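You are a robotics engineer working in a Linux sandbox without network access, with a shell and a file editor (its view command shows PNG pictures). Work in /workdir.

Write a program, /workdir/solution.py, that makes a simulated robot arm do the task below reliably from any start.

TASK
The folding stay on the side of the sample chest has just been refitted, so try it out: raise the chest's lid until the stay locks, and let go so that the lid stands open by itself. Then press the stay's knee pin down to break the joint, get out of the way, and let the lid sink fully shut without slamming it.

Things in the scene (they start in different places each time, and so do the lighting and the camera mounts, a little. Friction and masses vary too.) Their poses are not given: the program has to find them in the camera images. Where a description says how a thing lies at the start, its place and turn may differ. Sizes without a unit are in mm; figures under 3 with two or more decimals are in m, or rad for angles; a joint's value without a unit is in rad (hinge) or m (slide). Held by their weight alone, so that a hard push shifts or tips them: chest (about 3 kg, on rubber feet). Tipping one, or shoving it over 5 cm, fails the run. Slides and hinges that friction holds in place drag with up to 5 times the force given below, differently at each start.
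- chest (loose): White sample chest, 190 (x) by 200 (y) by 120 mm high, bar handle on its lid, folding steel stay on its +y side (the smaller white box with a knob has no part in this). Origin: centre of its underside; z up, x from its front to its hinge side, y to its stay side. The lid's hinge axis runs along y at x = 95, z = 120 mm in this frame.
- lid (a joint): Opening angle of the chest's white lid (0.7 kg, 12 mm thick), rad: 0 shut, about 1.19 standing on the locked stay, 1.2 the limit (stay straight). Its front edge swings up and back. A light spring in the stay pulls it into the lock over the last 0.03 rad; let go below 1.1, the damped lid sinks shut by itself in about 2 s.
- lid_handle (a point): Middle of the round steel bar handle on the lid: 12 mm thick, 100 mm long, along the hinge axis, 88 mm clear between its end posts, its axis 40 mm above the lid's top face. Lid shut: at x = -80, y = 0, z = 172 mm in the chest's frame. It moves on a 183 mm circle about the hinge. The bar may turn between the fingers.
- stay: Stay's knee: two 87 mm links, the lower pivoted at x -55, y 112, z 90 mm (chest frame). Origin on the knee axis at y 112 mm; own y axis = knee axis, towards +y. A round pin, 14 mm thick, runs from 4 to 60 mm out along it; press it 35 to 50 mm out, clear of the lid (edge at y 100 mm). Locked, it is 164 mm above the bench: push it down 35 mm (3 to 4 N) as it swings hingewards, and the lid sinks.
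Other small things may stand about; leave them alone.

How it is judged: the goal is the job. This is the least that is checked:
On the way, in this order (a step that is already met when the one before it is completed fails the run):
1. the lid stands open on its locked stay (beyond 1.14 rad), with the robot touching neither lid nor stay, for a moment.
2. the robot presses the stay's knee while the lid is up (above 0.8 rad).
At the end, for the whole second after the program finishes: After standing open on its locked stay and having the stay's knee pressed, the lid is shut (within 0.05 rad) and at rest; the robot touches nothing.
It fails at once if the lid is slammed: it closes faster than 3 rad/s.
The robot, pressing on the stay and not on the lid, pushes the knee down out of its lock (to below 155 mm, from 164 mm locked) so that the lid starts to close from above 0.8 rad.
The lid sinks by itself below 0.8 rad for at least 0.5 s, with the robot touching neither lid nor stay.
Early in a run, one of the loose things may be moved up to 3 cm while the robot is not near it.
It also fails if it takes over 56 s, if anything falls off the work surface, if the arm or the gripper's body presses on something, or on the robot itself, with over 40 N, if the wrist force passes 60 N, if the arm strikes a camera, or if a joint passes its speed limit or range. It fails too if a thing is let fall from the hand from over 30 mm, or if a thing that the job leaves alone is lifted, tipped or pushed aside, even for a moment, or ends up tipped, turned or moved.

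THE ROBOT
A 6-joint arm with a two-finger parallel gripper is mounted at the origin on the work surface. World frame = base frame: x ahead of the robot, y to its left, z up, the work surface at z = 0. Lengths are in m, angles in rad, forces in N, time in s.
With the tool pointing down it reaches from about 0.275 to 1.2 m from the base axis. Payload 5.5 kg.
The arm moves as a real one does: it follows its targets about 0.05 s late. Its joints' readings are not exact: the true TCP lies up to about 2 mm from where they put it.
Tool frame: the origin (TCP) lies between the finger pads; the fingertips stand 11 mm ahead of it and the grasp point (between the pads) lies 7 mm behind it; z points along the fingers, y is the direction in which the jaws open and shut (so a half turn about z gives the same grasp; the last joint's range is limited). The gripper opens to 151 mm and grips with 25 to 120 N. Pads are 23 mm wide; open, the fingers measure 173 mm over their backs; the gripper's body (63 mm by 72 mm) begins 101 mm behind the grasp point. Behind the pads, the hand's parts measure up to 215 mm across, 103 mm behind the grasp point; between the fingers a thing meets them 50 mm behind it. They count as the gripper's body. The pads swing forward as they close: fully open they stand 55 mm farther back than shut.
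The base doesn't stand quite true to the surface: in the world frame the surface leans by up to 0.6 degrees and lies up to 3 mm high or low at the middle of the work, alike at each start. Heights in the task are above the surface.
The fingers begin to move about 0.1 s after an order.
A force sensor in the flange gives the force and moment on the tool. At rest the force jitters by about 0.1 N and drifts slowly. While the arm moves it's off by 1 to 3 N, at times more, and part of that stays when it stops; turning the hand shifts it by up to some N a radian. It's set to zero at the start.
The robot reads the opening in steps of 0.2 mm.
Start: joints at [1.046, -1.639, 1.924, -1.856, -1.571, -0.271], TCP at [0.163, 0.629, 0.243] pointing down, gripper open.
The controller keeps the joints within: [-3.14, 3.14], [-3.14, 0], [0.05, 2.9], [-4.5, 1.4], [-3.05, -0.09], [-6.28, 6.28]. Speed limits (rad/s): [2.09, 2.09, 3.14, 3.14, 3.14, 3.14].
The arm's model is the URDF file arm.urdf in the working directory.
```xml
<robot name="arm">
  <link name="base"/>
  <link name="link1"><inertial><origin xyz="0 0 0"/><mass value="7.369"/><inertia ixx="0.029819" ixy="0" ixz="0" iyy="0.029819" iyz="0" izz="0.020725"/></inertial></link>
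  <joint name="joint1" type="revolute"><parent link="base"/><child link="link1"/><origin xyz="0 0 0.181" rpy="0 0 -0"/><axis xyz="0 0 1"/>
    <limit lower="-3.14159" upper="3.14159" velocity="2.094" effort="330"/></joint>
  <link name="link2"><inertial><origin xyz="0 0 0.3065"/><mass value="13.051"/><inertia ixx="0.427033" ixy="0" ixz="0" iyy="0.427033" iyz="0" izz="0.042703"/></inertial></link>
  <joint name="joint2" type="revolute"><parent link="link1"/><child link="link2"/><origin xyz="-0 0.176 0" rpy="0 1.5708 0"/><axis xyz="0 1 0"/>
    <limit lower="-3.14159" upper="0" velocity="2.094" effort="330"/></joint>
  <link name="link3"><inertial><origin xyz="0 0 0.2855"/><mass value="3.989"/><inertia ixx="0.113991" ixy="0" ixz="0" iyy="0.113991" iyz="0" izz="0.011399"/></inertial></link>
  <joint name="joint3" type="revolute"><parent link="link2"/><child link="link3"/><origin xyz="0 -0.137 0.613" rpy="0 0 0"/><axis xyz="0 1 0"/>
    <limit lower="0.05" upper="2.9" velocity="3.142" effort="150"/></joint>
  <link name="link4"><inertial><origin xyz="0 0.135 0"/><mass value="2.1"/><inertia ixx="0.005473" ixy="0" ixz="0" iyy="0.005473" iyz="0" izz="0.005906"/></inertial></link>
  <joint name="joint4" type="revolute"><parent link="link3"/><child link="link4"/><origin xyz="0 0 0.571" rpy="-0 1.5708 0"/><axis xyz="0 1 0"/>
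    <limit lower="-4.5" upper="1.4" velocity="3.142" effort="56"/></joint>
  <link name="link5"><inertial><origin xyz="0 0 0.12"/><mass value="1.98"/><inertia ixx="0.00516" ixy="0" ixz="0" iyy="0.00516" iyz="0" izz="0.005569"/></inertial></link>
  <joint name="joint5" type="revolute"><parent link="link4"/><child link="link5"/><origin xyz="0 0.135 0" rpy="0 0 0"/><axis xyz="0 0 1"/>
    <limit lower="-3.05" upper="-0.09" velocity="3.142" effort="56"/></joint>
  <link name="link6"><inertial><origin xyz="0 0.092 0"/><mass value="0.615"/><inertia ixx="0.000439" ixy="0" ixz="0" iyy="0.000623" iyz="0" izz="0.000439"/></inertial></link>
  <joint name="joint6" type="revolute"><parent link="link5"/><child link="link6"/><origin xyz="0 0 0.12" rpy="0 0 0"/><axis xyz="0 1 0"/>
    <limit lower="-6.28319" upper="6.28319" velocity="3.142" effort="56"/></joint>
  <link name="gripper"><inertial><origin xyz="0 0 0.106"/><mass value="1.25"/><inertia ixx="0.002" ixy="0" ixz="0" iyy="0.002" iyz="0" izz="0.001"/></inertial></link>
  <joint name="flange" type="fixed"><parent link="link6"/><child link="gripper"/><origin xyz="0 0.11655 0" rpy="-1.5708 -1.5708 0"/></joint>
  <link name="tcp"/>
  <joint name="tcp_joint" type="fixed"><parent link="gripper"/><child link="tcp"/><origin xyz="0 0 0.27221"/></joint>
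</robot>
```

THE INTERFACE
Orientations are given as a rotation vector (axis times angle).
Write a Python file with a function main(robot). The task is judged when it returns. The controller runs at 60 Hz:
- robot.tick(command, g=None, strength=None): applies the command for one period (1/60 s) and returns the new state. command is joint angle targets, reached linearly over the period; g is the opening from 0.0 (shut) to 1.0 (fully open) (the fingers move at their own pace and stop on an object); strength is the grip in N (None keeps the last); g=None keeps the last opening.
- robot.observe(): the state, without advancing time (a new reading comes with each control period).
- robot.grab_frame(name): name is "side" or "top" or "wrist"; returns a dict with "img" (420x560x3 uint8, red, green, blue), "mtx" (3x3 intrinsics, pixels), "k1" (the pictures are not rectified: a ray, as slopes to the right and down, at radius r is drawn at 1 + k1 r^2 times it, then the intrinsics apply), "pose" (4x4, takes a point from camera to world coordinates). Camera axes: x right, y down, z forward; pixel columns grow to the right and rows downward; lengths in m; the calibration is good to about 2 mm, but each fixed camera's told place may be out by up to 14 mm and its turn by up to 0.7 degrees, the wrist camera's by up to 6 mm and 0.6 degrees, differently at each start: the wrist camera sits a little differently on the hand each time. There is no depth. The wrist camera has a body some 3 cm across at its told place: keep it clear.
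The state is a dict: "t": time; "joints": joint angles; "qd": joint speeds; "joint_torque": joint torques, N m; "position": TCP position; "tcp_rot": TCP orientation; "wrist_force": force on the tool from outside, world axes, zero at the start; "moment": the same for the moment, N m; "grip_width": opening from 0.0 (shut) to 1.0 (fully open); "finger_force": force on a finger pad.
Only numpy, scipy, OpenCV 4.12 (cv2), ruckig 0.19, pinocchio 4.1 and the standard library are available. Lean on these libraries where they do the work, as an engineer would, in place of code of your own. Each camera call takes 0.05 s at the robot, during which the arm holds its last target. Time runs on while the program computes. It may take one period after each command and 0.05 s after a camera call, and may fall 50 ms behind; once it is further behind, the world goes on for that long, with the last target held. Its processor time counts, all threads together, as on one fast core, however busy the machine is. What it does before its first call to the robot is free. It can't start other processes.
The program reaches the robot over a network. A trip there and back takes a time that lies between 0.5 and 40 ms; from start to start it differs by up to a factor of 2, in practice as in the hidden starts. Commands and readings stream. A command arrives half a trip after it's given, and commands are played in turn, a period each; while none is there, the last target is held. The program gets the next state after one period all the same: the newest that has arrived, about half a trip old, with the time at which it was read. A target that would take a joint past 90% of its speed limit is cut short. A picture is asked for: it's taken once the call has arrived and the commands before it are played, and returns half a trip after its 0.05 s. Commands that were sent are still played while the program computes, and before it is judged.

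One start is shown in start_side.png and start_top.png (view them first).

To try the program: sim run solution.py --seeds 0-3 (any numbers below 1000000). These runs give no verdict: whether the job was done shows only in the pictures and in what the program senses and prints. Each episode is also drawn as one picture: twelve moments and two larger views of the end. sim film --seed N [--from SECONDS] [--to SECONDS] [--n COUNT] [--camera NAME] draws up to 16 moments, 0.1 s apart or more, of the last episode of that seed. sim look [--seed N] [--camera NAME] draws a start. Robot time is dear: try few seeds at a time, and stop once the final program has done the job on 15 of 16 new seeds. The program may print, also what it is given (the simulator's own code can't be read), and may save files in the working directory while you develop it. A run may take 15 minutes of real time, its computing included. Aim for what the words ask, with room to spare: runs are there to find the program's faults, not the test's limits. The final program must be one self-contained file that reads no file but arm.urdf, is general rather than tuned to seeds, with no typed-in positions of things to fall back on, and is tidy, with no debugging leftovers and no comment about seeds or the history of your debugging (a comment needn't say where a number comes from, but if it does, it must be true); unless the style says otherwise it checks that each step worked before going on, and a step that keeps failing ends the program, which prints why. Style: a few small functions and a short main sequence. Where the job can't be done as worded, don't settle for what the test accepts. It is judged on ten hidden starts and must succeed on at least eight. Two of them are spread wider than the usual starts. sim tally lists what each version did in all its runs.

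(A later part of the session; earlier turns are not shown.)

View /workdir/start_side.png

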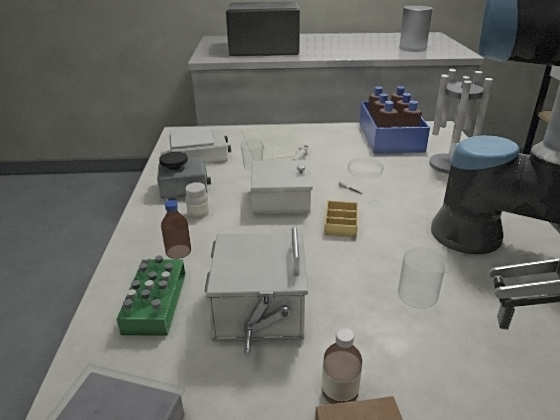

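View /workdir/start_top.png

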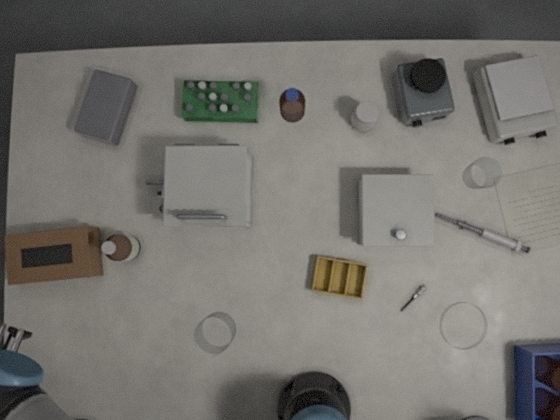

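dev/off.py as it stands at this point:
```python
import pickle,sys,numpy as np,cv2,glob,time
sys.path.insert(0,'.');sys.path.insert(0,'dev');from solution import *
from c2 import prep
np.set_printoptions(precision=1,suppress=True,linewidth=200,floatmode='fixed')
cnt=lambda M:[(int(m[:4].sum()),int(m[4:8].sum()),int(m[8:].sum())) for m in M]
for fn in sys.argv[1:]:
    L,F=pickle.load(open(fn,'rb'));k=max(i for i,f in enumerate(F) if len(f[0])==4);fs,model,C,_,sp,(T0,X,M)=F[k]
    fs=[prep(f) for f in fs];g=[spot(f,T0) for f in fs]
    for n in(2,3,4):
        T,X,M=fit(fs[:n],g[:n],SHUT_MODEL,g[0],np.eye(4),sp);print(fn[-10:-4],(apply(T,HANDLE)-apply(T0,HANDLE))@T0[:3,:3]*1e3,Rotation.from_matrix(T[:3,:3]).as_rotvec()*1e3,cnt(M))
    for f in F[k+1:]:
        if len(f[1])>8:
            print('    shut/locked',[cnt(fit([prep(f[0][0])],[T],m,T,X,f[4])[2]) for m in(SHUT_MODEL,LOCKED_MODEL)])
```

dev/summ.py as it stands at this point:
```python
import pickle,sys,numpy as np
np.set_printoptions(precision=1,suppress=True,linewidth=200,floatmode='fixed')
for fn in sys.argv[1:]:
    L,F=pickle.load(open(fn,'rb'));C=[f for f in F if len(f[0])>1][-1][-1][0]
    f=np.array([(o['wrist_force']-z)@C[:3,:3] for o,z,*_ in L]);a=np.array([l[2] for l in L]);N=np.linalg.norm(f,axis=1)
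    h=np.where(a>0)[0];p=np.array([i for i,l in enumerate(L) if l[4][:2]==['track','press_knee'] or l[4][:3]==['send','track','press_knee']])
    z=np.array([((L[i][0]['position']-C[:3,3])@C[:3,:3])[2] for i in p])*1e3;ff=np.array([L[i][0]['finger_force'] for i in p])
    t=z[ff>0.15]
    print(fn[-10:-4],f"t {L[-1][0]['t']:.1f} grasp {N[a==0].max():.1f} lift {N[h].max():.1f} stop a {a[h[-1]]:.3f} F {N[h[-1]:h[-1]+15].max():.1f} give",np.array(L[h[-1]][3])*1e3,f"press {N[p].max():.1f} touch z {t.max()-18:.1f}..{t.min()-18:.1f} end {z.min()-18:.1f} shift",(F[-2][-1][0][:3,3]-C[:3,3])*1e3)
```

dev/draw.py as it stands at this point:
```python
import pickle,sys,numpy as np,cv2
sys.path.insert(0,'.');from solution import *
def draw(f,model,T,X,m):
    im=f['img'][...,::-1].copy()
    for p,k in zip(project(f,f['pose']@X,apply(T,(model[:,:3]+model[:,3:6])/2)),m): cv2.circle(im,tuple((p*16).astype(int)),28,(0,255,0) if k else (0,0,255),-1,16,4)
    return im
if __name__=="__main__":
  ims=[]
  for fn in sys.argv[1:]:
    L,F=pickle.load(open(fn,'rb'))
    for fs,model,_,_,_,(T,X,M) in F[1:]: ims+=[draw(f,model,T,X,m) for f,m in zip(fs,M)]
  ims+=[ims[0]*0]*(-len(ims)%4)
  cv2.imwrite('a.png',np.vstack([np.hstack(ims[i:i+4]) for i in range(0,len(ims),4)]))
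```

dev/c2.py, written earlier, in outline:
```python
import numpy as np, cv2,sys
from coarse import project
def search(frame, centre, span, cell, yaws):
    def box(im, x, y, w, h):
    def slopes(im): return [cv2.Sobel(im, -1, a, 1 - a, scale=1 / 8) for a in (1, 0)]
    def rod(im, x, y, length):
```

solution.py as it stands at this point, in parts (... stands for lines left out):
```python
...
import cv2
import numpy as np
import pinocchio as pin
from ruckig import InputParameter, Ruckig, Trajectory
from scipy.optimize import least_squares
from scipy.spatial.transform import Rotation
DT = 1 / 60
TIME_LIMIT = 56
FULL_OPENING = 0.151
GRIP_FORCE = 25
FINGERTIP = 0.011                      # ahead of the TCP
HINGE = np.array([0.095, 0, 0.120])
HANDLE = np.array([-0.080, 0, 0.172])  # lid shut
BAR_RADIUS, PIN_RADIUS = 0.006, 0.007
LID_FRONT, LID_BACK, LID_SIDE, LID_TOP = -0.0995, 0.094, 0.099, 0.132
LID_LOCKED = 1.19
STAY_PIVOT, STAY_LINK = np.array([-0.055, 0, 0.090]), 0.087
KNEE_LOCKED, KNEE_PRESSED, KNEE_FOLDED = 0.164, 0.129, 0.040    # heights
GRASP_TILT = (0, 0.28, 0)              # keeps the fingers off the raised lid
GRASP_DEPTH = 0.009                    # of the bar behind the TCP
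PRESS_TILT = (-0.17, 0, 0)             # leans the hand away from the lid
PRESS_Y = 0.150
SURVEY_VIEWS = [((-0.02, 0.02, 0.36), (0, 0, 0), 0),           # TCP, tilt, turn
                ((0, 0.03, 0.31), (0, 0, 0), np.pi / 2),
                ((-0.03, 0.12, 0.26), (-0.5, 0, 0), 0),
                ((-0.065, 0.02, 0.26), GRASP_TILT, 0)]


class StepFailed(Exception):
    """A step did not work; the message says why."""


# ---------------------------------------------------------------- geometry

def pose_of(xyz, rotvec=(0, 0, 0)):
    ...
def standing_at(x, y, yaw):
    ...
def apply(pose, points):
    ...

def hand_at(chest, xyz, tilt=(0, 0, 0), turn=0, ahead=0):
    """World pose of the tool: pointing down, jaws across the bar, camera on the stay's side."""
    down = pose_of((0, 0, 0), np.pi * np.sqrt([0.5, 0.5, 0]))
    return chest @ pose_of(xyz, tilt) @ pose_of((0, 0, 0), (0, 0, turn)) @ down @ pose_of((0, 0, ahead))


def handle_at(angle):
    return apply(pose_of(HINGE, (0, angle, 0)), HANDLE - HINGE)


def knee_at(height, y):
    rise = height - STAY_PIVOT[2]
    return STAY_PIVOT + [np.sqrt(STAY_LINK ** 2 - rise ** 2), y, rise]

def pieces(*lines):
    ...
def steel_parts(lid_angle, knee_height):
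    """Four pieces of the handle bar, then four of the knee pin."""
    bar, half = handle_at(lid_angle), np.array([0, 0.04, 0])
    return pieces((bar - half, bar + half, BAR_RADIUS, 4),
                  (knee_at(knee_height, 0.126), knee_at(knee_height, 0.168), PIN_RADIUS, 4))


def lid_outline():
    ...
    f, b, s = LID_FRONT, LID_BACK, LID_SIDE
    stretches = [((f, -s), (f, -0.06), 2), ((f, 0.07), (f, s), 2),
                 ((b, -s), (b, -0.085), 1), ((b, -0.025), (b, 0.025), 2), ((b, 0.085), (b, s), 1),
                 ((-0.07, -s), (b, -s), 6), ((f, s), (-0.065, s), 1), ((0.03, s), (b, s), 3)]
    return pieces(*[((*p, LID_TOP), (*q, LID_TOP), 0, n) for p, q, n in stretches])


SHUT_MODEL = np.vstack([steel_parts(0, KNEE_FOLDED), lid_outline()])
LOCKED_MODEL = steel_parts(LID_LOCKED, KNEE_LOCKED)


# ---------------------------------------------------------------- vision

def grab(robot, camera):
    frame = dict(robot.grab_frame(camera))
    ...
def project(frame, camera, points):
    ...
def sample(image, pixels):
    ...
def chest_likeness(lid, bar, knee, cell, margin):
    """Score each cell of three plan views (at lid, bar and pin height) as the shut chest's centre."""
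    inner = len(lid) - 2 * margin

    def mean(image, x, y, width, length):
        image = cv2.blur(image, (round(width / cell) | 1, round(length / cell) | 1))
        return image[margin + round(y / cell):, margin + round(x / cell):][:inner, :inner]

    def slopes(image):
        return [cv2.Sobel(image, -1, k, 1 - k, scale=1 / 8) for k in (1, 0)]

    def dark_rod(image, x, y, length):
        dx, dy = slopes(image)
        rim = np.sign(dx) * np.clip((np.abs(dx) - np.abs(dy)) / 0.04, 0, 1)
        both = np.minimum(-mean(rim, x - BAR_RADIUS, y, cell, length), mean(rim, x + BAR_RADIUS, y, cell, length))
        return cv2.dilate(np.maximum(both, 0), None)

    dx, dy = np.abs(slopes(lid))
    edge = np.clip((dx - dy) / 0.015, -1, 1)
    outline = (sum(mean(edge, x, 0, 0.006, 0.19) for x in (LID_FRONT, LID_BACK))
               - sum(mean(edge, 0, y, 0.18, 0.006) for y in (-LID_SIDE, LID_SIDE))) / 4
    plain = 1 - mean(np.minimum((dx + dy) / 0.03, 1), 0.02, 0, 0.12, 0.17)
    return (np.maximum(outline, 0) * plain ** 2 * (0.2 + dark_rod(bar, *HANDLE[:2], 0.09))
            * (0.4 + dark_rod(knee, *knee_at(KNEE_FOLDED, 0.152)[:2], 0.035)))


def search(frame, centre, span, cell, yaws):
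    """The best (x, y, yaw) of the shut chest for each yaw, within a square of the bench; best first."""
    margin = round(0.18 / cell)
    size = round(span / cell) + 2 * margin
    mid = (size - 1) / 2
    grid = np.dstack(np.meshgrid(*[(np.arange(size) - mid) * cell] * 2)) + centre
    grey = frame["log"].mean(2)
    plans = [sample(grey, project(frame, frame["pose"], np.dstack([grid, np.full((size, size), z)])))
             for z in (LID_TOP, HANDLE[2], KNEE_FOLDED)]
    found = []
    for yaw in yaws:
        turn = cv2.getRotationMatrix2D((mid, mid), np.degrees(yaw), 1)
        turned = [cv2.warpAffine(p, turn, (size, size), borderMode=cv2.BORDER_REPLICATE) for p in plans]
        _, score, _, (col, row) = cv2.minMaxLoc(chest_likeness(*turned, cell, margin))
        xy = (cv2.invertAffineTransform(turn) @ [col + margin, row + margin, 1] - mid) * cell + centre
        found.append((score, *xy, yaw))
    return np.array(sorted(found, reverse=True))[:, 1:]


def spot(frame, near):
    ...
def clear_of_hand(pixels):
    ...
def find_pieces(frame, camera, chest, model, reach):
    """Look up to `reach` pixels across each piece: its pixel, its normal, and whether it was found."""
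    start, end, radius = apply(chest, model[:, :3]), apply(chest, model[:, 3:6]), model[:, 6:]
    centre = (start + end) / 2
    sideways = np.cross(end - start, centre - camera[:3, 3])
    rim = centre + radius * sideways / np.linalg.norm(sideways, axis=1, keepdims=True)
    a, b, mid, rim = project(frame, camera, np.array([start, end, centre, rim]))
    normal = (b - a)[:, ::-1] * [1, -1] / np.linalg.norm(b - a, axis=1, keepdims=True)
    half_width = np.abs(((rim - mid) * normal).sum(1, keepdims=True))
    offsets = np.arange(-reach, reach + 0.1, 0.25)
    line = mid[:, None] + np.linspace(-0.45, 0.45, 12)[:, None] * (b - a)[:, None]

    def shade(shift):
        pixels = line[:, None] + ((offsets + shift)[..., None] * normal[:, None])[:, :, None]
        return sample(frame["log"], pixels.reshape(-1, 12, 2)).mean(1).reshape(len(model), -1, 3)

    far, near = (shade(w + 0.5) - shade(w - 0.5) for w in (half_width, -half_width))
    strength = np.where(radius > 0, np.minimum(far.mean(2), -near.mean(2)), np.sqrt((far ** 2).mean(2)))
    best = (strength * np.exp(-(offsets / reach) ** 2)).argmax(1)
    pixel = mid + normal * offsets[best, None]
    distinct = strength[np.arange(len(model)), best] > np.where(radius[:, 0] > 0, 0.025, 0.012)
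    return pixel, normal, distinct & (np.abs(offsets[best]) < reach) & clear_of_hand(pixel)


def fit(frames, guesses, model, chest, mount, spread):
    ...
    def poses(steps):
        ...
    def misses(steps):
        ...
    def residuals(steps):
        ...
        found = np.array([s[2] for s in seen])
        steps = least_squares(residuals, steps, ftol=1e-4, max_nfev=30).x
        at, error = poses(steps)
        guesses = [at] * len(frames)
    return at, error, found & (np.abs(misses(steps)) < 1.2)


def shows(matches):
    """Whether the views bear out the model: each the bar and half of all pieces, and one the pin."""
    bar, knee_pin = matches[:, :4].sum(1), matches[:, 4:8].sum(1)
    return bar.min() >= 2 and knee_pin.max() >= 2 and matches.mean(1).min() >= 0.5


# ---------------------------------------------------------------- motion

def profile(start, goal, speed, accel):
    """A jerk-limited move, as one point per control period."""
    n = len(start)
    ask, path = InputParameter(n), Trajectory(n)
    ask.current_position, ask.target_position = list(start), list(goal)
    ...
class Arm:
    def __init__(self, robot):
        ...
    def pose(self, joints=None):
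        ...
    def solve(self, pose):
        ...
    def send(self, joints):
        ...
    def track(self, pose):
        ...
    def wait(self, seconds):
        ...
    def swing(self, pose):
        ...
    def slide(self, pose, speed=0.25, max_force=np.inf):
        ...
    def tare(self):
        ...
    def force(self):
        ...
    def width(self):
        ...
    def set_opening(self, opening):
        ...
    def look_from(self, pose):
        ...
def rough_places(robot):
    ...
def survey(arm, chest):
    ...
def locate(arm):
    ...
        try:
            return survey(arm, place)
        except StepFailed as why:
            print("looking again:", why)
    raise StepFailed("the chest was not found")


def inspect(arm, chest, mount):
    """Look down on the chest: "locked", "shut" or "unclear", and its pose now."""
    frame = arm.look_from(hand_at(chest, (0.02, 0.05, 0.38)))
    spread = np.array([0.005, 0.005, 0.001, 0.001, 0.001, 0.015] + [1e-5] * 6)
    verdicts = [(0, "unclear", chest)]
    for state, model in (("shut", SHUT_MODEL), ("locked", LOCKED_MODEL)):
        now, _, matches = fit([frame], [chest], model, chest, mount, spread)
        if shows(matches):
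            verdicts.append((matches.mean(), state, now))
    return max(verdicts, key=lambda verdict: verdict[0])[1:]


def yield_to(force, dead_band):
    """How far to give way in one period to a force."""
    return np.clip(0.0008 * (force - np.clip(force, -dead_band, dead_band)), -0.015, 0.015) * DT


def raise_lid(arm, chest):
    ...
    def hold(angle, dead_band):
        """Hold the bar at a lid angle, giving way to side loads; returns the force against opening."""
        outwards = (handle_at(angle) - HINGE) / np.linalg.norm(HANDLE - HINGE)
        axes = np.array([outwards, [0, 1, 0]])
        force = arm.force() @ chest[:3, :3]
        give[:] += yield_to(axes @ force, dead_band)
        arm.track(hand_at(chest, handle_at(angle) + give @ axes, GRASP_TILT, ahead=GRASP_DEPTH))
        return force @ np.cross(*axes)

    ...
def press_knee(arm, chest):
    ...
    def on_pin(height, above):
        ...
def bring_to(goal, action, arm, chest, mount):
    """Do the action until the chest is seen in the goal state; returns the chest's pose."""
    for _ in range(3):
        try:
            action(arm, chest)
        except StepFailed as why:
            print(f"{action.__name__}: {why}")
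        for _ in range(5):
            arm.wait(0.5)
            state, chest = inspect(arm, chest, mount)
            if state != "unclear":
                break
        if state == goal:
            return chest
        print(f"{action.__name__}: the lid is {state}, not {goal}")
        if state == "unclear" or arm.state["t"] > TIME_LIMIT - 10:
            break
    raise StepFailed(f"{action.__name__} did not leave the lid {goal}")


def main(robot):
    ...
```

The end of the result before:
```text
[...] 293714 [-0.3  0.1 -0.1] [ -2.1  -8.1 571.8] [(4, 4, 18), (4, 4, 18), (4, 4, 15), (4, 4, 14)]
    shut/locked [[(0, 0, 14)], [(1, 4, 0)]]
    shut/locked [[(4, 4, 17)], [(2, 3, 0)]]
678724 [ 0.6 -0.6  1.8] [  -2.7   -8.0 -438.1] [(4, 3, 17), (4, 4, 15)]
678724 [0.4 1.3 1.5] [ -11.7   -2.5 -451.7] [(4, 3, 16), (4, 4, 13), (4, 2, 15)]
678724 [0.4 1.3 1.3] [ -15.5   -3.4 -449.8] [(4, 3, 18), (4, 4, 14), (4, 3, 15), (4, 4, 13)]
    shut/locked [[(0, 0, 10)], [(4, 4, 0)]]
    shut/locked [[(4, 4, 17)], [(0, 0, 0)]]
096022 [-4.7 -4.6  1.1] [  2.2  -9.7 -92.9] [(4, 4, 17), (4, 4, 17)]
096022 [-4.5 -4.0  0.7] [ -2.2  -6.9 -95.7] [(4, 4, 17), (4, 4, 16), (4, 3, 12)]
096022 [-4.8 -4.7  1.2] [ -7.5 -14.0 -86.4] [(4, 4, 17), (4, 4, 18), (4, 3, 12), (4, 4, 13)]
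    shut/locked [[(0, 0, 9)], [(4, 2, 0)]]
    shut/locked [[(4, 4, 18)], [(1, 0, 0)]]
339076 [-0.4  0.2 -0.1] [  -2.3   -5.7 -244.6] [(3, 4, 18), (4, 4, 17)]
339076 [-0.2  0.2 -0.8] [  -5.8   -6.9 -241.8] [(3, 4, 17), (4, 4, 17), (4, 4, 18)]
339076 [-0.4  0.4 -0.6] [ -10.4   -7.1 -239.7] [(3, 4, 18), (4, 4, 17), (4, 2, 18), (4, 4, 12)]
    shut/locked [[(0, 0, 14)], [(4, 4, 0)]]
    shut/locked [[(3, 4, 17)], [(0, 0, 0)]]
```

```bash
cd /workdir; cat > dev/d3.py <<'E'
import pickle,sys,numpy as np,cv2,glob,time
sys.path.insert(0,'.');sys.path.insert(0,'dev');from solution import *
rows=[]
for fn in sys.argv[1:]:
    L,F=pickle.load(open(fn,'rb'));k=max(i for i,f in enumerate(F) if len(f[0])==4);fs,model,C,_,sp,(T,X,M)=F[k]
    it=[(f,SHUT_MODEL) for f in fs]+[(F[k+1][0][0],LOCKED_MODEL),(F[-1][0][0],SHUT_MODEL)]
    r=[]
    for f,m in it:
        for i in(1,5):
            p=project(f,f['pose']@X,apply(T,m[i,3:6]));r.append(cv2.resize(cv2.getRectSubPix(f['img'],(40,56),tuple(p))[...,::-1],None,fx=4,fy=4,interpolation=cv2.INTER_CUBIC))
    rows.append(np.hstack(r))
cv2.imwrite('a.png',np.vstack(rows))
E
python3 dev/d3.py data/r_* old/r_*
```

View /workdir/a.png

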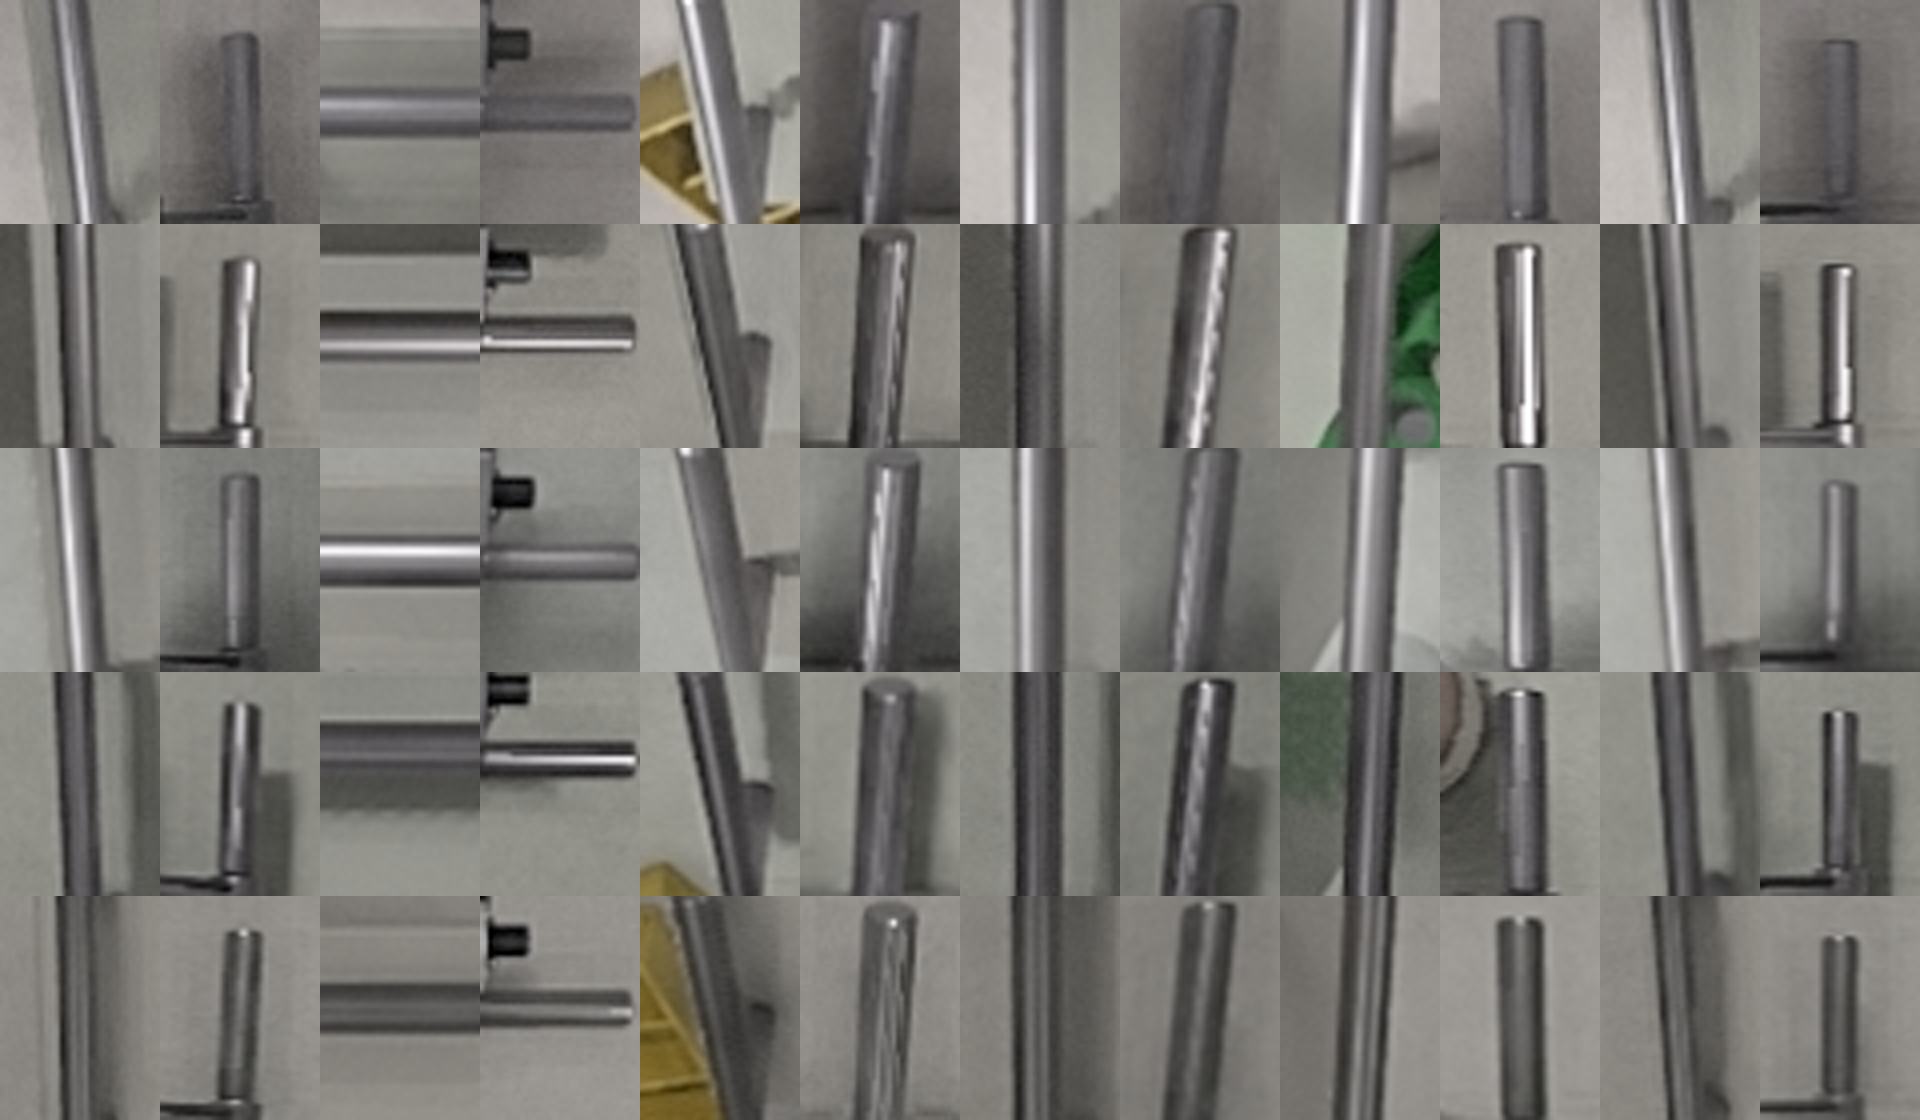

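```bash
cd /workdir; python3 - <<'E'
s=open('solution.py').read()
def rep(a,b):
    global s
    assert s.count(a)==1,a
    s=s.replace(a,b)
a=s.index("    far, near = (shade");b=s.index("    return pixel, normal, distinct")
s=s[:a]+'''    def contrast(shift, outwards):
        """Steel is darker at its rim than what is behind it, as a rule: the reverse counts less."""
        step = outwards * (shade(shift + 0.5) - shade(shift - 0.5))
        size = np.sqrt((step ** 2).mean(2))
        return np.where((radius > 0) & (step.mean(2) < 0), 0.4 * size, size)

    far, near = contrast(half_width, 1), contrast(-half_width, -1)
    best = (np.sqrt(far * near) * np.exp(-(offsets / reach) ** 2)).argmax(1)
    pixel = mid + normal * offsets[best, None]
    distinct = np.minimum(far, near)[np.arange(len(model)), best] > np.where(radius[:, 0] > 0, 0.02, 0.012)
'''+s[b:]
open('solution.py','w').write(s)
E
python3 dev/off.py data/r_* old/r_*
```

```text
049321 [ 0.2 -0.5 -2.8] [  -2.0   -5.1 -500.7] [(4, 1, 15), (4, 4, 16)]
049321 [ 0.5  0.1 -0.9] [  -1.7    2.7 -503.1] [(4, 0, 16), (4, 4, 14), (4, 0, 18)]
049321 [ 0.3 -0.2  0.4] [  -2.7   -0.5 -500.8] [(4, 0, 16), (4, 4, 14), (4, 0, 18), (4, 0, 14)]
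    shut/locked [[(0, 0, 8)], [(4, 4, 0)]]
    shut/locked [[(4, 2, 17)], [(1, 0, 0)]]
293714 [-0.2  0.3 -0.3] [ -0.8  -1.9 564.9] [(4, 4, 18), (4, 4, 18)]
293714 [-0.1  0.8 -0.4] [ -8.9  -4.6 565.3] [(4, 4, 18), (4, 4, 18), (4, 4, 16)]
293714 [-0.2  0.1  0.2] [ -2.9  -8.0 570.5] [(4, 4, 18), (4, 4, 18), (4, 4, 18), (4, 4, 14)]
    shut/locked [[(0, 0, 13)], [(3, 4, 0)]]
    shut/locked [[(4, 4, 17)], [(3, 3, 0)]]
678724 [ 0.4 -0.8  1.9] [  -3.4   -7.1 -437.8] [(4, 3, 17), (4, 4, 15)]
678724 [0.5 0.8 1.2] [ -11.6   -3.6 -449.3] [(4, 4, 17), (4, 4, 13), (4, 2, 16)]
678724 [ 0.4 -0.1  0.4] [ -16.4   -9.1 -440.7] [(4, 4, 18), (4, 4, 16), (4, 4, 17), (4, 4, 14)]
    shut/locked [[(0, 0, 9)], [(4, 4, 0)]]
    shut/locked [[(4, 4, 18)], [(0, 0, 0)]]
096022 [-4.4 -4.6  1.3] [  1.8  -8.3 -94.2] [(4, 4, 17), (3, 4, 16)]
096022 [-4.4 -4.0  0.1] [ -1.6  -7.0 -97.4] [(4, 4, 17), (3, 4, 17), (4, 3, 12)]
096022 [-4.4 -4.6  1.4] [ -4.3 -11.4 -89.5] [(4, 4, 17), (3, 4, 17), (4, 2, 14), (4, 4, 12)]
    shut/locked [[(0, 0, 8)], [(4, 4, 0)]]
    shut/locked [[(4, 4, 18)], [(3, 1, 0)]]
339076 [-0.2  0.1 -0.0] [  -2.4   -4.0 -244.7] [(3, 4, 17), (4, 4, 17)]
339076 [-0.2  0.1 -0.9] [  -6.9   -5.4 -241.1] [(3, 4, 17), (4, 4, 17), (4, 4, 17)]
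339076 [-0.2  0.2 -0.0] [ -10.0   -4.3 -239.7] [(3, 4, 17), (4, 4, 17), (4, 4, 18), (4, 4, 12)]
    shut/locked [[(0, 0, 15)], [(4, 4, 0)]]
    shut/locked [[(3, 4, 18)], [(0, 0, 0)]]
```

```bash
cd /workdir; python3 - <<'E'
s=open('solution.py').read()
def rep(a,b):
    global s
    assert s.count(a)==1,a
    s=s.replace(a,b)
a=s.index("def shows");b=s.index("# ---------------------------------------------------------------- motion")
s=s[:a]+'''def shows(matches):
    """Whether every view bears out the model: half of the bar, and half of the rest."""
    return min(matches[:, :4].mean(1).min(), matches[:, 4:].mean(1).min()) >= 0.5


'''+s[b:]
a=s.index("    verdicts = [");b=s.index("def yield_to")
s=s[:a]+'''    for state, model in (("shut", SHUT_MODEL), ("locked", LOCKED_MODEL)):
        now, _, matches = fit([frame], [chest], model, chest, mount, spread)
        if shows(matches):
            return state, now
    return "unclear", chest


'''+s[b:]
open('solution.py','w').write(s)
E
cat solution.py dev/wrap.py > dev/t4.py; mv data/r_* old; sim run dev/t4.py --seeds 10-13 | grep -v '^    fit 26.*)\]$^' | cut -c1-150; python3 dev/summ.py data/r_*
```

```text
seed 10: ran (38.51 s, 1.77 s of it while the program computed)
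  peaks (forces smoothed over 0.04 s; joint_speed as a share of its limit): {'wrist_N': 8.81, 'joint_speed': 0.62}
  printed:
    fit 26 [ 4.668e-01  1.675e-01 -3.000e-04] [ 0.002  0.001 -0.156] [(4, 4, 18)]
    fit 26 [ 4.851e-01  1.650e-01 -2.000e-04] [ 0.004 -0.002 -0.153] [(4, 4, 18), (4, 4, 17)]
    fit 26 [0.4848 0.1653 0.0011] [ 0.004 -0.001 -0.154] [(4, 4, 18), (4, 4, 17), (1, 0, 1)]
    looking again: the wrist views don't show a shut chest in one place
    fit 26 [ 0.473   0.1473 -0.0005] [ 0.002 -0.001 -0.154] [(4, 4, 18)]
    fit 26 [ 0.4789  0.1516 -0.0006] [ 0.003 -0.001 -0.153] [(4, 4, 18), (4, 4, 17)]
    fit 26 [0.4784 0.1504 0.0009] [-0.008  0.004 -0.157] [(4, 4, 18), (4, 4, 18), (4, 4, 18)]
    fit 26 [0.4795 0.1501 0.0016] [-0.009 -0.003 -0.148] [(4, 4, 18), (4, 4, 18), (4, 4, 18), (4, 4, 14)]
    fit 26 [0.4898 0.1464 0.0015] [-0.009 -0.003 -0.176] [(0, 0, 9)]
    fit 8 [0.4808 0.1499 0.0016] [-0.009 -0.003 -0.141] [(4, 4, 0)]
    the lid stands open on its locked stay
    fit 26 [0.4791 0.15   0.0019] [-0.009 -0.003 -0.147] [(4, 4, 17)]
    the knee was pressed and the lid has sunk shut
    /workdir/data/r_1799222287503764862.pkl
seed 11: ran (27.24 s, 2.4 s of it while the program computed)
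  peaks (forces smoothed over 0.04 s; joint_speed as a share of its limit): {'wrist_N': 4.41, 'joint_speed': 0.56}
  printed:
    fit 26 [ 0.6448 -0.1045 -0.001 ] [-0.001  0.003  0.115] [(3, 4, 9)]
    fit 26 [ 6.231e-01 -1.170e-01 -6.000e-04] [-0.001 -0.006  0.1  ] [(4, 0, 11), (3, 4, 18)]
    fit 26 [ 0.6223 -0.1172 -0.0017] [-0.004 -0.001  0.098] [(4, 0, 10), (2, 4, 18), (0, 1, 7)]
    looking again: the wrist views don't show a shut chest in one place
    fit 26 [ 0.6443 -0.105  -0.0018] [-0.001  0.001  0.126] [(3, 3, 10)]
    fit 26 [ 0.6356 -0.1001 -0.0016] [-0.005  0.011  0.112] [(4, 3, 10), (4, 4, 10)]
    fit 26 [ 0.6355 -0.1002 -0.0064] [-0.007  0.013  0.111] [(4, 3, 11), (4, 4, 10), (0, 2, 7)]
    looking again: the wrist views don't show a shut chest in one place
    fit 26 [ 0.6445 -0.1051 -0.0014] [-0.001  0.001  0.132] [(3, 3, 11)]
    fit 26 [ 6.231e-01 -1.161e-01 -5.000e-04] [ 0.004 -0.009  0.102] [(4, 0, 11), (4, 4, 18)]
    fit 26 [ 0.6224 -0.1152  0.0038] [ 0.015 -0.004  0.099] [(4, 0, 12), (4, 4, 17), (0, 2, 7)]
    looking again: the wrist views don't show a shut chest in one place
    fit 26 [ 0.5979 -0.0893 -0.002 ] [ 1.000e-03 -2.000e-03 -1.493e+00] [(2, 1, 10)]
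    fit 26 [ 0.5976 -0.0827  0.0013] [-0.005 -0.004 -1.482] [(1, 3, 9), (3, 1, 9)]
    looking again: the wrist views don't show a shut chest in one place
    fit 26 [0.5386 0.151  0.0014] [-2.000e-03  1.000e-03  1.608e+00] [(4, 0, 7)]
    looking again: the wrist views don't show a shut chest in one place
    giving up: the chest was not found
    /workdir/data/r_1799222275938841597.pkl
seed 12: ran (28.04 s, 1.43 s of it while the program computed)
  peaks (forces smoothed over 0.04 s; joint_speed as a share of its limit): {'wrist_N': 9.11, 'joint_speed': 0.44}
  printed:
    fit 26 [0.4276 0.2959 0.001 ] [-0.003 -0.003  0.25 ] [(4, 2, 18)]
    fit 26 [0.4296 0.2948 0.0013] [-0.    -0.002  0.248] [(4, 2, 18), (4, 4, 18)]
    fit 26 [0.4301 0.2944 0.0019] [-0.004 -0.004  0.243] [(4, 2, 18), (4, 4, 18), (4, 3, 18)]
    fit 26 [0.4303 0.294  0.0013] [-0.007 -0.005  0.249] [(4, 2, 18), (4, 4, 18), (4, 1, 18), (3, 2, 14)]
    fit 26 [0.441  0.2969 0.0009] [-0.007 -0.005  0.239] [(0, 0, 9)]
    fit 8 [0.4317 0.2944 0.0013] [-0.007 -0.005  0.255] [(4, 0, 0)]
    fit 26 [0.4411 0.2966 0.0009] [-0.007 -0.005  0.235] [(0, 0, 10)]
    fit 8 [0.4317 0.2944 0.0013] [-0.007 -0.005  0.255] [(4, 0, 0)]
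    fit 26 [0.4413 0.2966 0.0007] [-0.007 -0.005  0.233] [(0, 0, 10)]
    fit 8 [0.4317 0.2944 0.0013] [-0.007 -0.005  0.255] [(4, 0, 0)]
    fit 26 [0.4407 0.2971 0.0008] [-0.006 -0.005  0.241] [(0, 0, 10)]
    fit 8 [0.4317 0.2944 0.0013] [-0.007 -0.005  0.249] [(4, 0, 0)]
    fit 26 [0.4408 0.2971 0.001 ] [-0.007 -0.005  0.241] [(0, 0, 9)]
    fit 8 [0.4316 0.2944 0.0013] [-0.007 -0.005  0.255] [(4, 0, 0)]
    raise_lid: the lid is unclear, not locked
    giving up: raise_lid did not leave the lid locked
    /workdir/data/r_1799222275301251632.pkl
seed 13: ran (33.01 s, 1.36 s of it while the program computed)
  peaks (forces smoothed over 0.04 s; joint_speed as a share of its limit): {'wrist_N': 8.49, 'joint_speed': 0.46}
  printed:
    fit 26 [ 0.561  -0.1921  0.001 ] [-0.001 -0.004  0.29 ] [(4, 4, 17)]
    fit 26 [ 0.5583 -0.1948  0.0017] [-0.005 -0.003  0.291] [(4, 4, 17), (4, 4, 17)]
    fit 26 [ 0.5593 -0.1947  0.0018] [-0.004 -0.007  0.3  ] [(4, 4, 16), (3, 4, 14), (4, 4, 17)]
    fit 26 [ 0.5591 -0.1948  0.0018] [-0.004 -0.007  0.3  ] [(4, 4, 16), (4, 4, 14), (4, 4, 17), (4, 4, 12)]
    fit 26 [ 0.5684 -0.1871  0.001 ] [-0.003 -0.006  0.272] [(0, 0, 15)]
    fit 8 [ 0.5612 -0.1941  0.0019] [-0.004 -0.006  0.309] [(4, 4, 0)]
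    the lid stands open on its locked stay
    fit 26 [ 0.5586 -0.195   0.0012] [-0.004 -0.006  0.296] [(4, 4, 17)]
    the knee was pressed and the lid has sunk shut
    /workdir/data/r_1799222280868941061.pkl
seed 10 drawn, picture: /workdir/pics/film_25_10.png
seed 11 drawn, picture: /workdir/pics/film_25_11.png
seed 12 drawn, picture: /workdir/pics/film_25_12.png
seed 13 drawn, picture: /workdir/pics/film_25_13.png
4 run
Traceback (most recent call last):
  File "/workdir/dev/summ.py", line 9, in <module>
    print(fn[-10:-4],f"t {L[-1][0]['t']:.1f} grasp {N[a==0].max():.1f} lift {N[h].max():.1f} stop a {a[h[-1]]:.3f} F {N[h[-1]:h[-1]+15].max():.1f} give",np.array(L[h[-1]][3])*1e3,f"press {N[p].max():.1f} touch z {t.max()-18:.1f}..{t.min()-18:.1f} end {z.min()-18:.1f} shift",(F[-2][-1][0][:3,3]-C[:3,3])*1e3)
                                                                                                                                                                                            ~^^^
IndexError: arrays used as indices must be of integer (or boolean) type
```

```bash
cd /workdir; python3 - <<'E'
import pickle,sys,numpy as np,cv2,glob
sys.path.insert(0,'dev');from draw import *
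ims=[]
L,F=pickle.load(open('data/r_1799222275938841597.pkl','rb'))
fs,model,_,_,_,(T,X,M)=F[2];ims+=[draw(f,model,T,X,m) for f,m in zip(fs,M)]
L,F=pickle.load(open('data/r_1799222275301251632.pkl','rb'))
fs,model,_,_,_,(T,X,M)=F[3];ims+=[draw(f,model,T,X,m) for f,m in zip(fs,M)][2:]
fs,model,_,_,_,(T,X,M)=F[5];ims+=[draw(f,model,T,X,m) for f,m in zip(fs,M)]
ims=[cv2.resize(i[:330,80:480],None,fx=1.7,fy=1.7,interpolation=cv2.INTER_CUBIC) for i in ims]
cv2.imwrite('a.png',np.vstack([np.hstack(ims[:3]),np.hstack(ims[3:])]))
E
```

View /workdir/a.png

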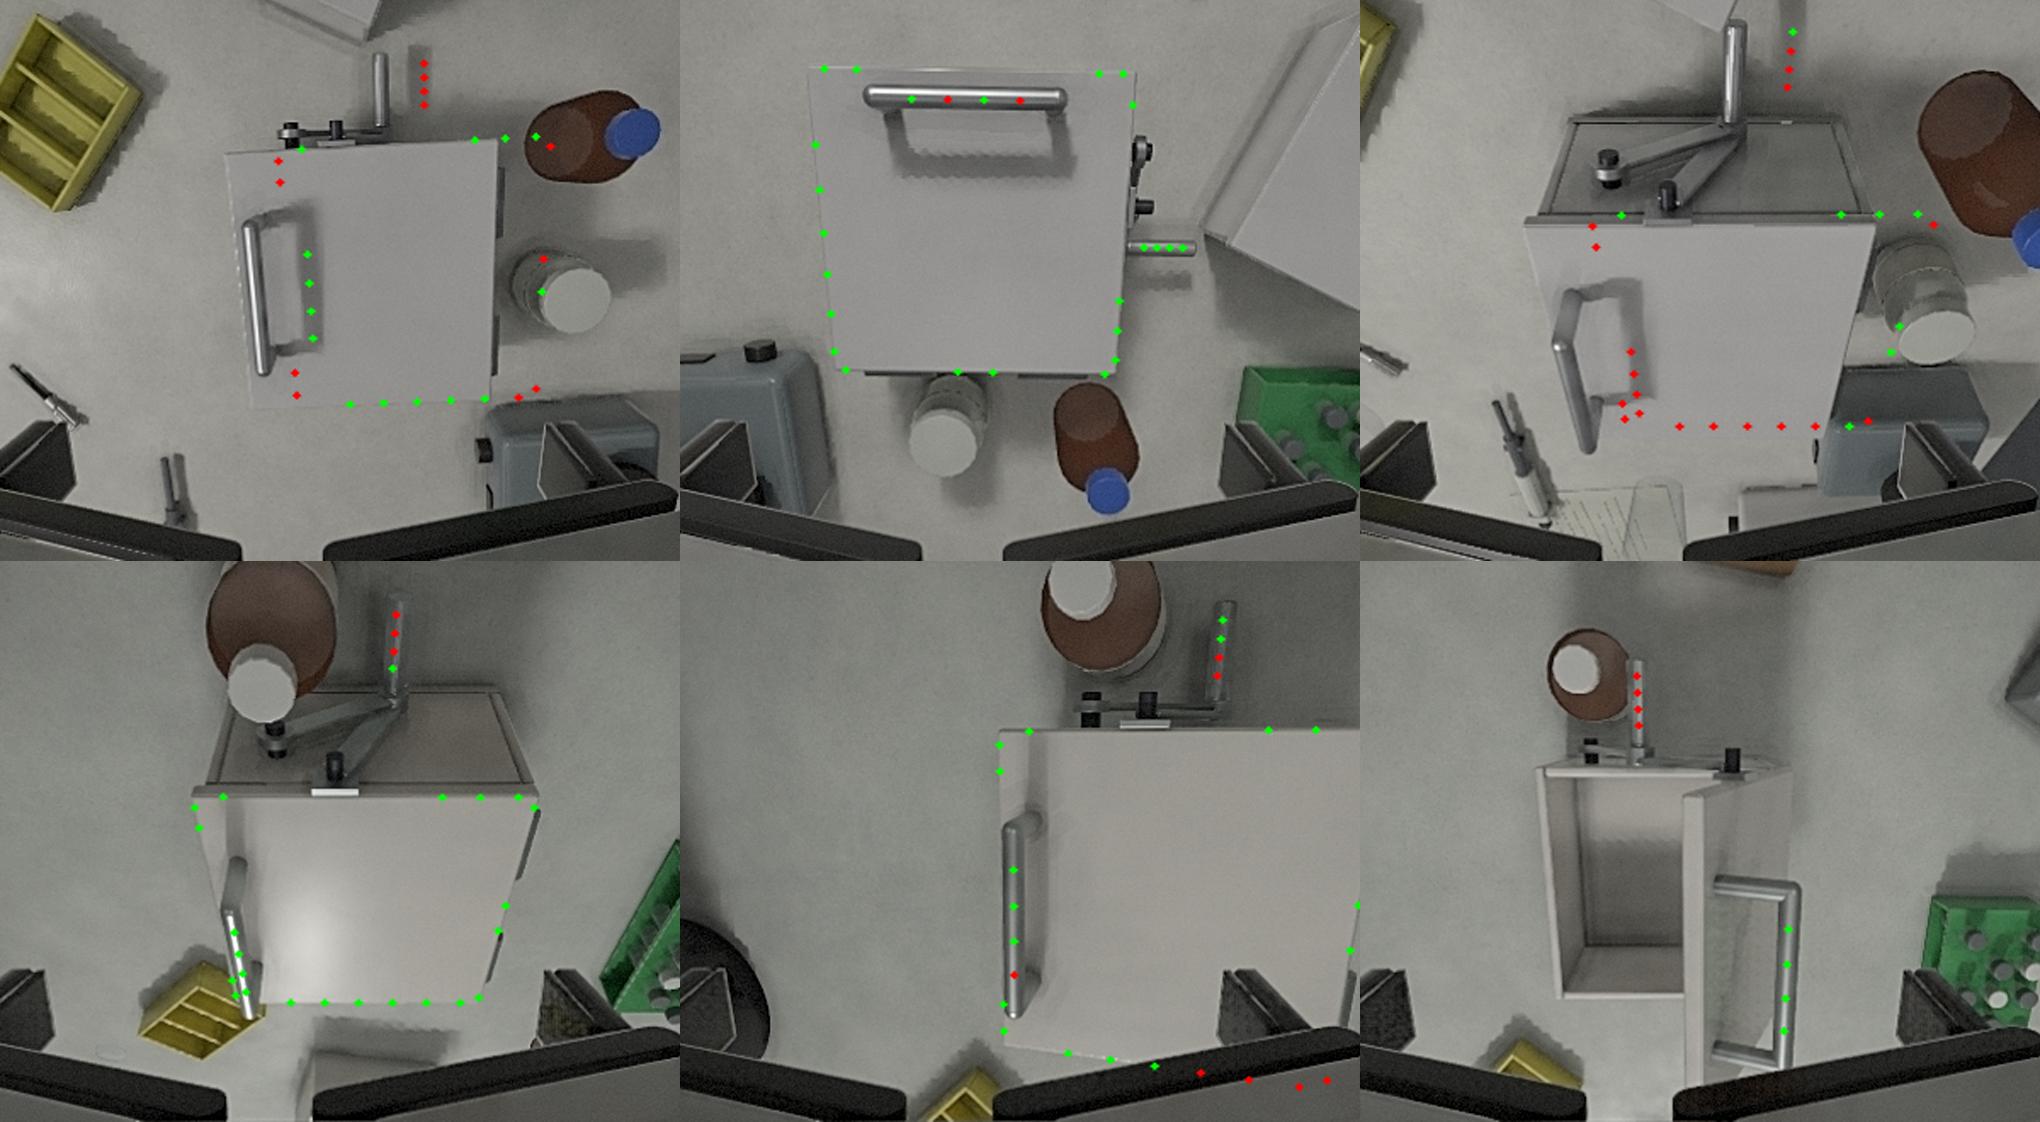

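```bash
cd /workdir; python3 - <<'E'
s=open('solution.py').read()
def rep(a,b):
    global s
    assert s.count(a)==1,a
    s=s.replace(a,b)
a=s.index("    outline = (sum(");b=s.index("def search")
s=s[:a]+'''    ends = sum(np.maximum(mean(edge, x, 0, 0.006, 0.19), 0) for x in (LID_FRONT, LID_BACK))
    sides = sum(np.maximum(-mean(edge, 0, y, 0.18, 0.006), 0) for y in (-LID_SIDE, LID_SIDE))
    plain = 1 - mean(np.minimum((dx + dy) / 0.03, 1), 0.025, 0, 0.11, 0.17)
    return (ends * sides * plain ** 2 * (0.3 + dark_rod(bar, *HANDLE[:2], 0.09))
            * (0.5 + dark_rod(knee, *knee_at(KNEE_FOLDED, 0.152)[:2], 0.035)))


'''+s[b:]
rep('''def handle_at(angle):
    return apply(pose_of(HINGE, (0, angle, 0)), HANDLE - HINGE)
''','''def on_lid(point, angle):
    """Where a point of the shut lid is once the lid is open by `angle`."""
    return apply(pose_of(HINGE, (0, angle, 0)), point - HINGE)
''')
s=s.replace("handle_at(lid_angle)","on_lid(HANDLE, lid_angle)").replace("handle_at(angle)","on_lid(HANDLE, angle)")
rep('''SHUT_MODEL = np''','''def raised_edges():
    """The two edges of the locked lid's front face."""
    return pieces(*[(*on_lid(np.array([(LID_FRONT, -0.05, z), (LID_FRONT, 0.09, z)]), LID_LOCKED), 0, 4)
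                    for z in (HINGE[2], LID_TOP)])


SHUT_MODEL = np''')
rep("LOCKED_MODEL = steel_parts(LID_LOCKED, KNEE_LOCKED)","LOCKED_MODEL = np.vstack([steel_parts(LID_LOCKED, KNEE_LOCKED), raised_edges()])")
a=s.index("def inspect");b=s.index("def yield_to")
s=s[:a]+'''def lid_state(frame, chest, mount):
    """What a wrist view shows: "locked", "shut" or "unclear", and the chest's pose now."""
    def spread(shift, turn):
        return np.array([shift, shift, 0.001, 0.001, 0.001, turn] + [1e-5] * 6)

    now, _, matches = fit([frame], [chest], LOCKED_MODEL, chest, mount, spread(0.002, 0.005))
    if shows(matches):
        return "locked", now
    guess = spot({**frame, "pose": frame["pose"] @ mount}, chest)
    now, _, matches = fit([frame], [guess], SHUT_MODEL, chest, mount, spread(0.03, 0.1))
    return ("shut", now) if shows(matches) else ("unclear", chest)


'''+s[b:]
rep("state, chest = inspect(arm, chest, mount)","state, chest = lid_state(arm.look_from(hand_at(chest, CHECK_VIEWS[goal])), chest, mount)")
rep('''GRASP_TILT, 0)]
''','''GRASP_TILT, 0)]
CHECK_VIEWS = {"locked": (0.05, 0.05, 0.38), "shut": (-0.03, 0.03, 0.38)}    # the lid is behind the bar
''')
open('solution.py','w').write(s)
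E
cat > dev/off2.py <<'E'
import pickle,sys,numpy as np,cv2,glob,time
sys.path.insert(0,'.');sys.path.insert(0,'dev');from solution import *
import solution as S
from c2 import prep
np.set_printoptions(precision=1,suppress=True,linewidth=200,floatmode='fixed')
cnt=lambda M:[(int(m[:4].sum()),int(m[4:8].sum()),int(m[8:].sum())) for m in M]
class R:
    def grab_frame(s,n): return s.d[n]
r=R()
for f in sorted(glob.glob('data/g_*')):
    r.d=pickle.load(open(f,'rb'));print([(*(p[:2,3]*1e3).astype(int).tolist(),int(np.degrees(np.arctan2(p[1,0],p[0,0])))) for p in rough_places(r)])
for fn in sys.argv[1:]:
    L,F=pickle.load(open(fn,'rb'));k=max(i for i,f in enumerate(F) if len(f[0])>=3);fs,model,C,_,sp,(T0,X,M)=F[k]
    fs=[prep(f) for f in fs];g=[spot(f,T0) for f in fs]
    T,X,M=fit(fs,g,SHUT_MODEL,g[0],np.eye(4),sp);print(fn[-10:-4],[round(np.linalg.norm(a[:2,3]-T[:2,3])*1e3) for a in g],cnt(M))
    if len(fs)==4:
      for f in (F[k+1],F[-1]):
        f0=prep(f[0][0]);st,now=lid_state(f0,T,X)
        print('    ',st,(now[:3,3]-T[:3,3])@T[:3,:3]*1e3,cnt(fit([f0],[T],LOCKED_MODEL,T,X,np.array([.002,.002,.001,.001,.001,.005]+[1e-5]*6))[2]),cnt(fit([f0],[spot(f0,T)],SHUT_MODEL,T,X,np.array([.03,.03,.001,.001,.001,.1]+[1e-5]*6))[2]))
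E
python3 dev/off2.py data/r_* old/r_*
```

```text
[(565, -238, 12), (482, 229, 0), (563, -240, -75)]
[(569, 151, -12), (496, -147, -24), (504, -160, 66)]
[(520, 300, 33), (519, 296, -57), (547, -204, 24)]
[(548, 303, -3), (530, 307, 81), (530, -377, -21)]
[(505, 122, -33), (537, -159, -15), (526, -333, 6)]
[(541, -188, -27), (467, 212, 72), (631, 377, 66)]
[(567, 174, -3), (574, -217, -81), (289, -389, 18)]
[(539, -129, -18), (539, -126, 72), (474, 194, -69)]
[(572, -155, -3), (586, 211, -81), (573, -158, 15)]
[(475, 174, -12), (512, -220, 0), (494, -44, 81)]
[(441, 294, 15), (550, -146, 3), (441, 294, -75)]
[(592, -123, 3), (590, -92, -81), (500, 185, 72)]
[(585, -154, 18), (592, 147, 3), (579, -163, -72)]
251632 [2, 0, 8, 0] [(4, 2, 18), (4, 4, 18), (4, 2, 18), (3, 2, 14)]
     locked [ 1.4 -0.0  0.1] [(4, 0, 8)] [(2, 0, 10)]
     locked [ 1.4 -0.0  0.1] [(4, 0, 8)] [(2, 0, 9)]
841597 [8, 8, 7] [(4, 4, 18), (4, 4, 18), (4, 4, 12)]
941061 [4, 5, 5, 4] [(4, 4, 17), (4, 4, 17), (4, 4, 17), (4, 4, 13)]
     locked [2.8 0.0 0.3] [(4, 4, 7)] [(0, 0, 12)]
     shut [-0.4  0.2 -0.4] [(2, 0, 0)] [(4, 4, 17)]
764862 [7, 6, 6, 7] [(4, 4, 18), (4, 4, 18), (4, 4, 17), (4, 4, 14)]
     locked [ 1.3  0.0 -0.1] [(4, 4, 8)] [(2, 0, 9)]
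     shut [-0.3 -0.1  0.4] [(0, 0, 0)] [(4, 4, 17)]
339076 [9, 5, 8, 4] [(3, 4, 17), (4, 4, 17), (4, 4, 18), (4, 4, 12)]
     locked [ 1.3  0.0 -0.2] [(4, 4, 7)] [(2, 3, 15)]
     shut [-0.7 -1.7 -1.3] [(0, 0, 0)] [(3, 4, 17)]
049321 [2, 1, 3, 2] [(4, 0, 16), (4, 4, 14), (4, 0, 18), (4, 0, 14)]
     locked [ 1.0 -0.0 -0.5] [(4, 4, 7)] [(0, 0, 11)]
     shut [ 0.2 -0.1  0.2] [(1, 0, 0)] [(4, 2, 17)]
293714 [3, 0, 3, 0] [(4, 4, 18), (4, 4, 18), (4, 4, 18), (4, 4, 14)]
     locked [2.1 0.0 0.2] [(3, 4, 8)] [(2, 0, 11)]
     shut [ 0.0 -0.0  0.6] [(2, 3, 0)] [(4, 4, 17)]
678724 [3, 4, 5, 2] [(4, 4, 18), (4, 4, 16), (4, 4, 17), (4, 4, 14)]
     locked [2.6 0.0 0.2] [(4, 3, 8)] [(1, 0, 11)]
     shut [-0.7 -0.2  0.2] [(0, 0, 0)] [(4, 4, 18)]
096022 [5, 2, 7, 2] [(4, 4, 17), (3, 4, 17), (4, 2, 14), (4, 4, 12)]
     locked [ 2.5  0.0 -0.0] [(4, 1, 8)] [(1, 0, 12)]
     shut [ 0.1 -0.0  0.2] [(2, 0, 1)] [(4, 4, 18)]
```

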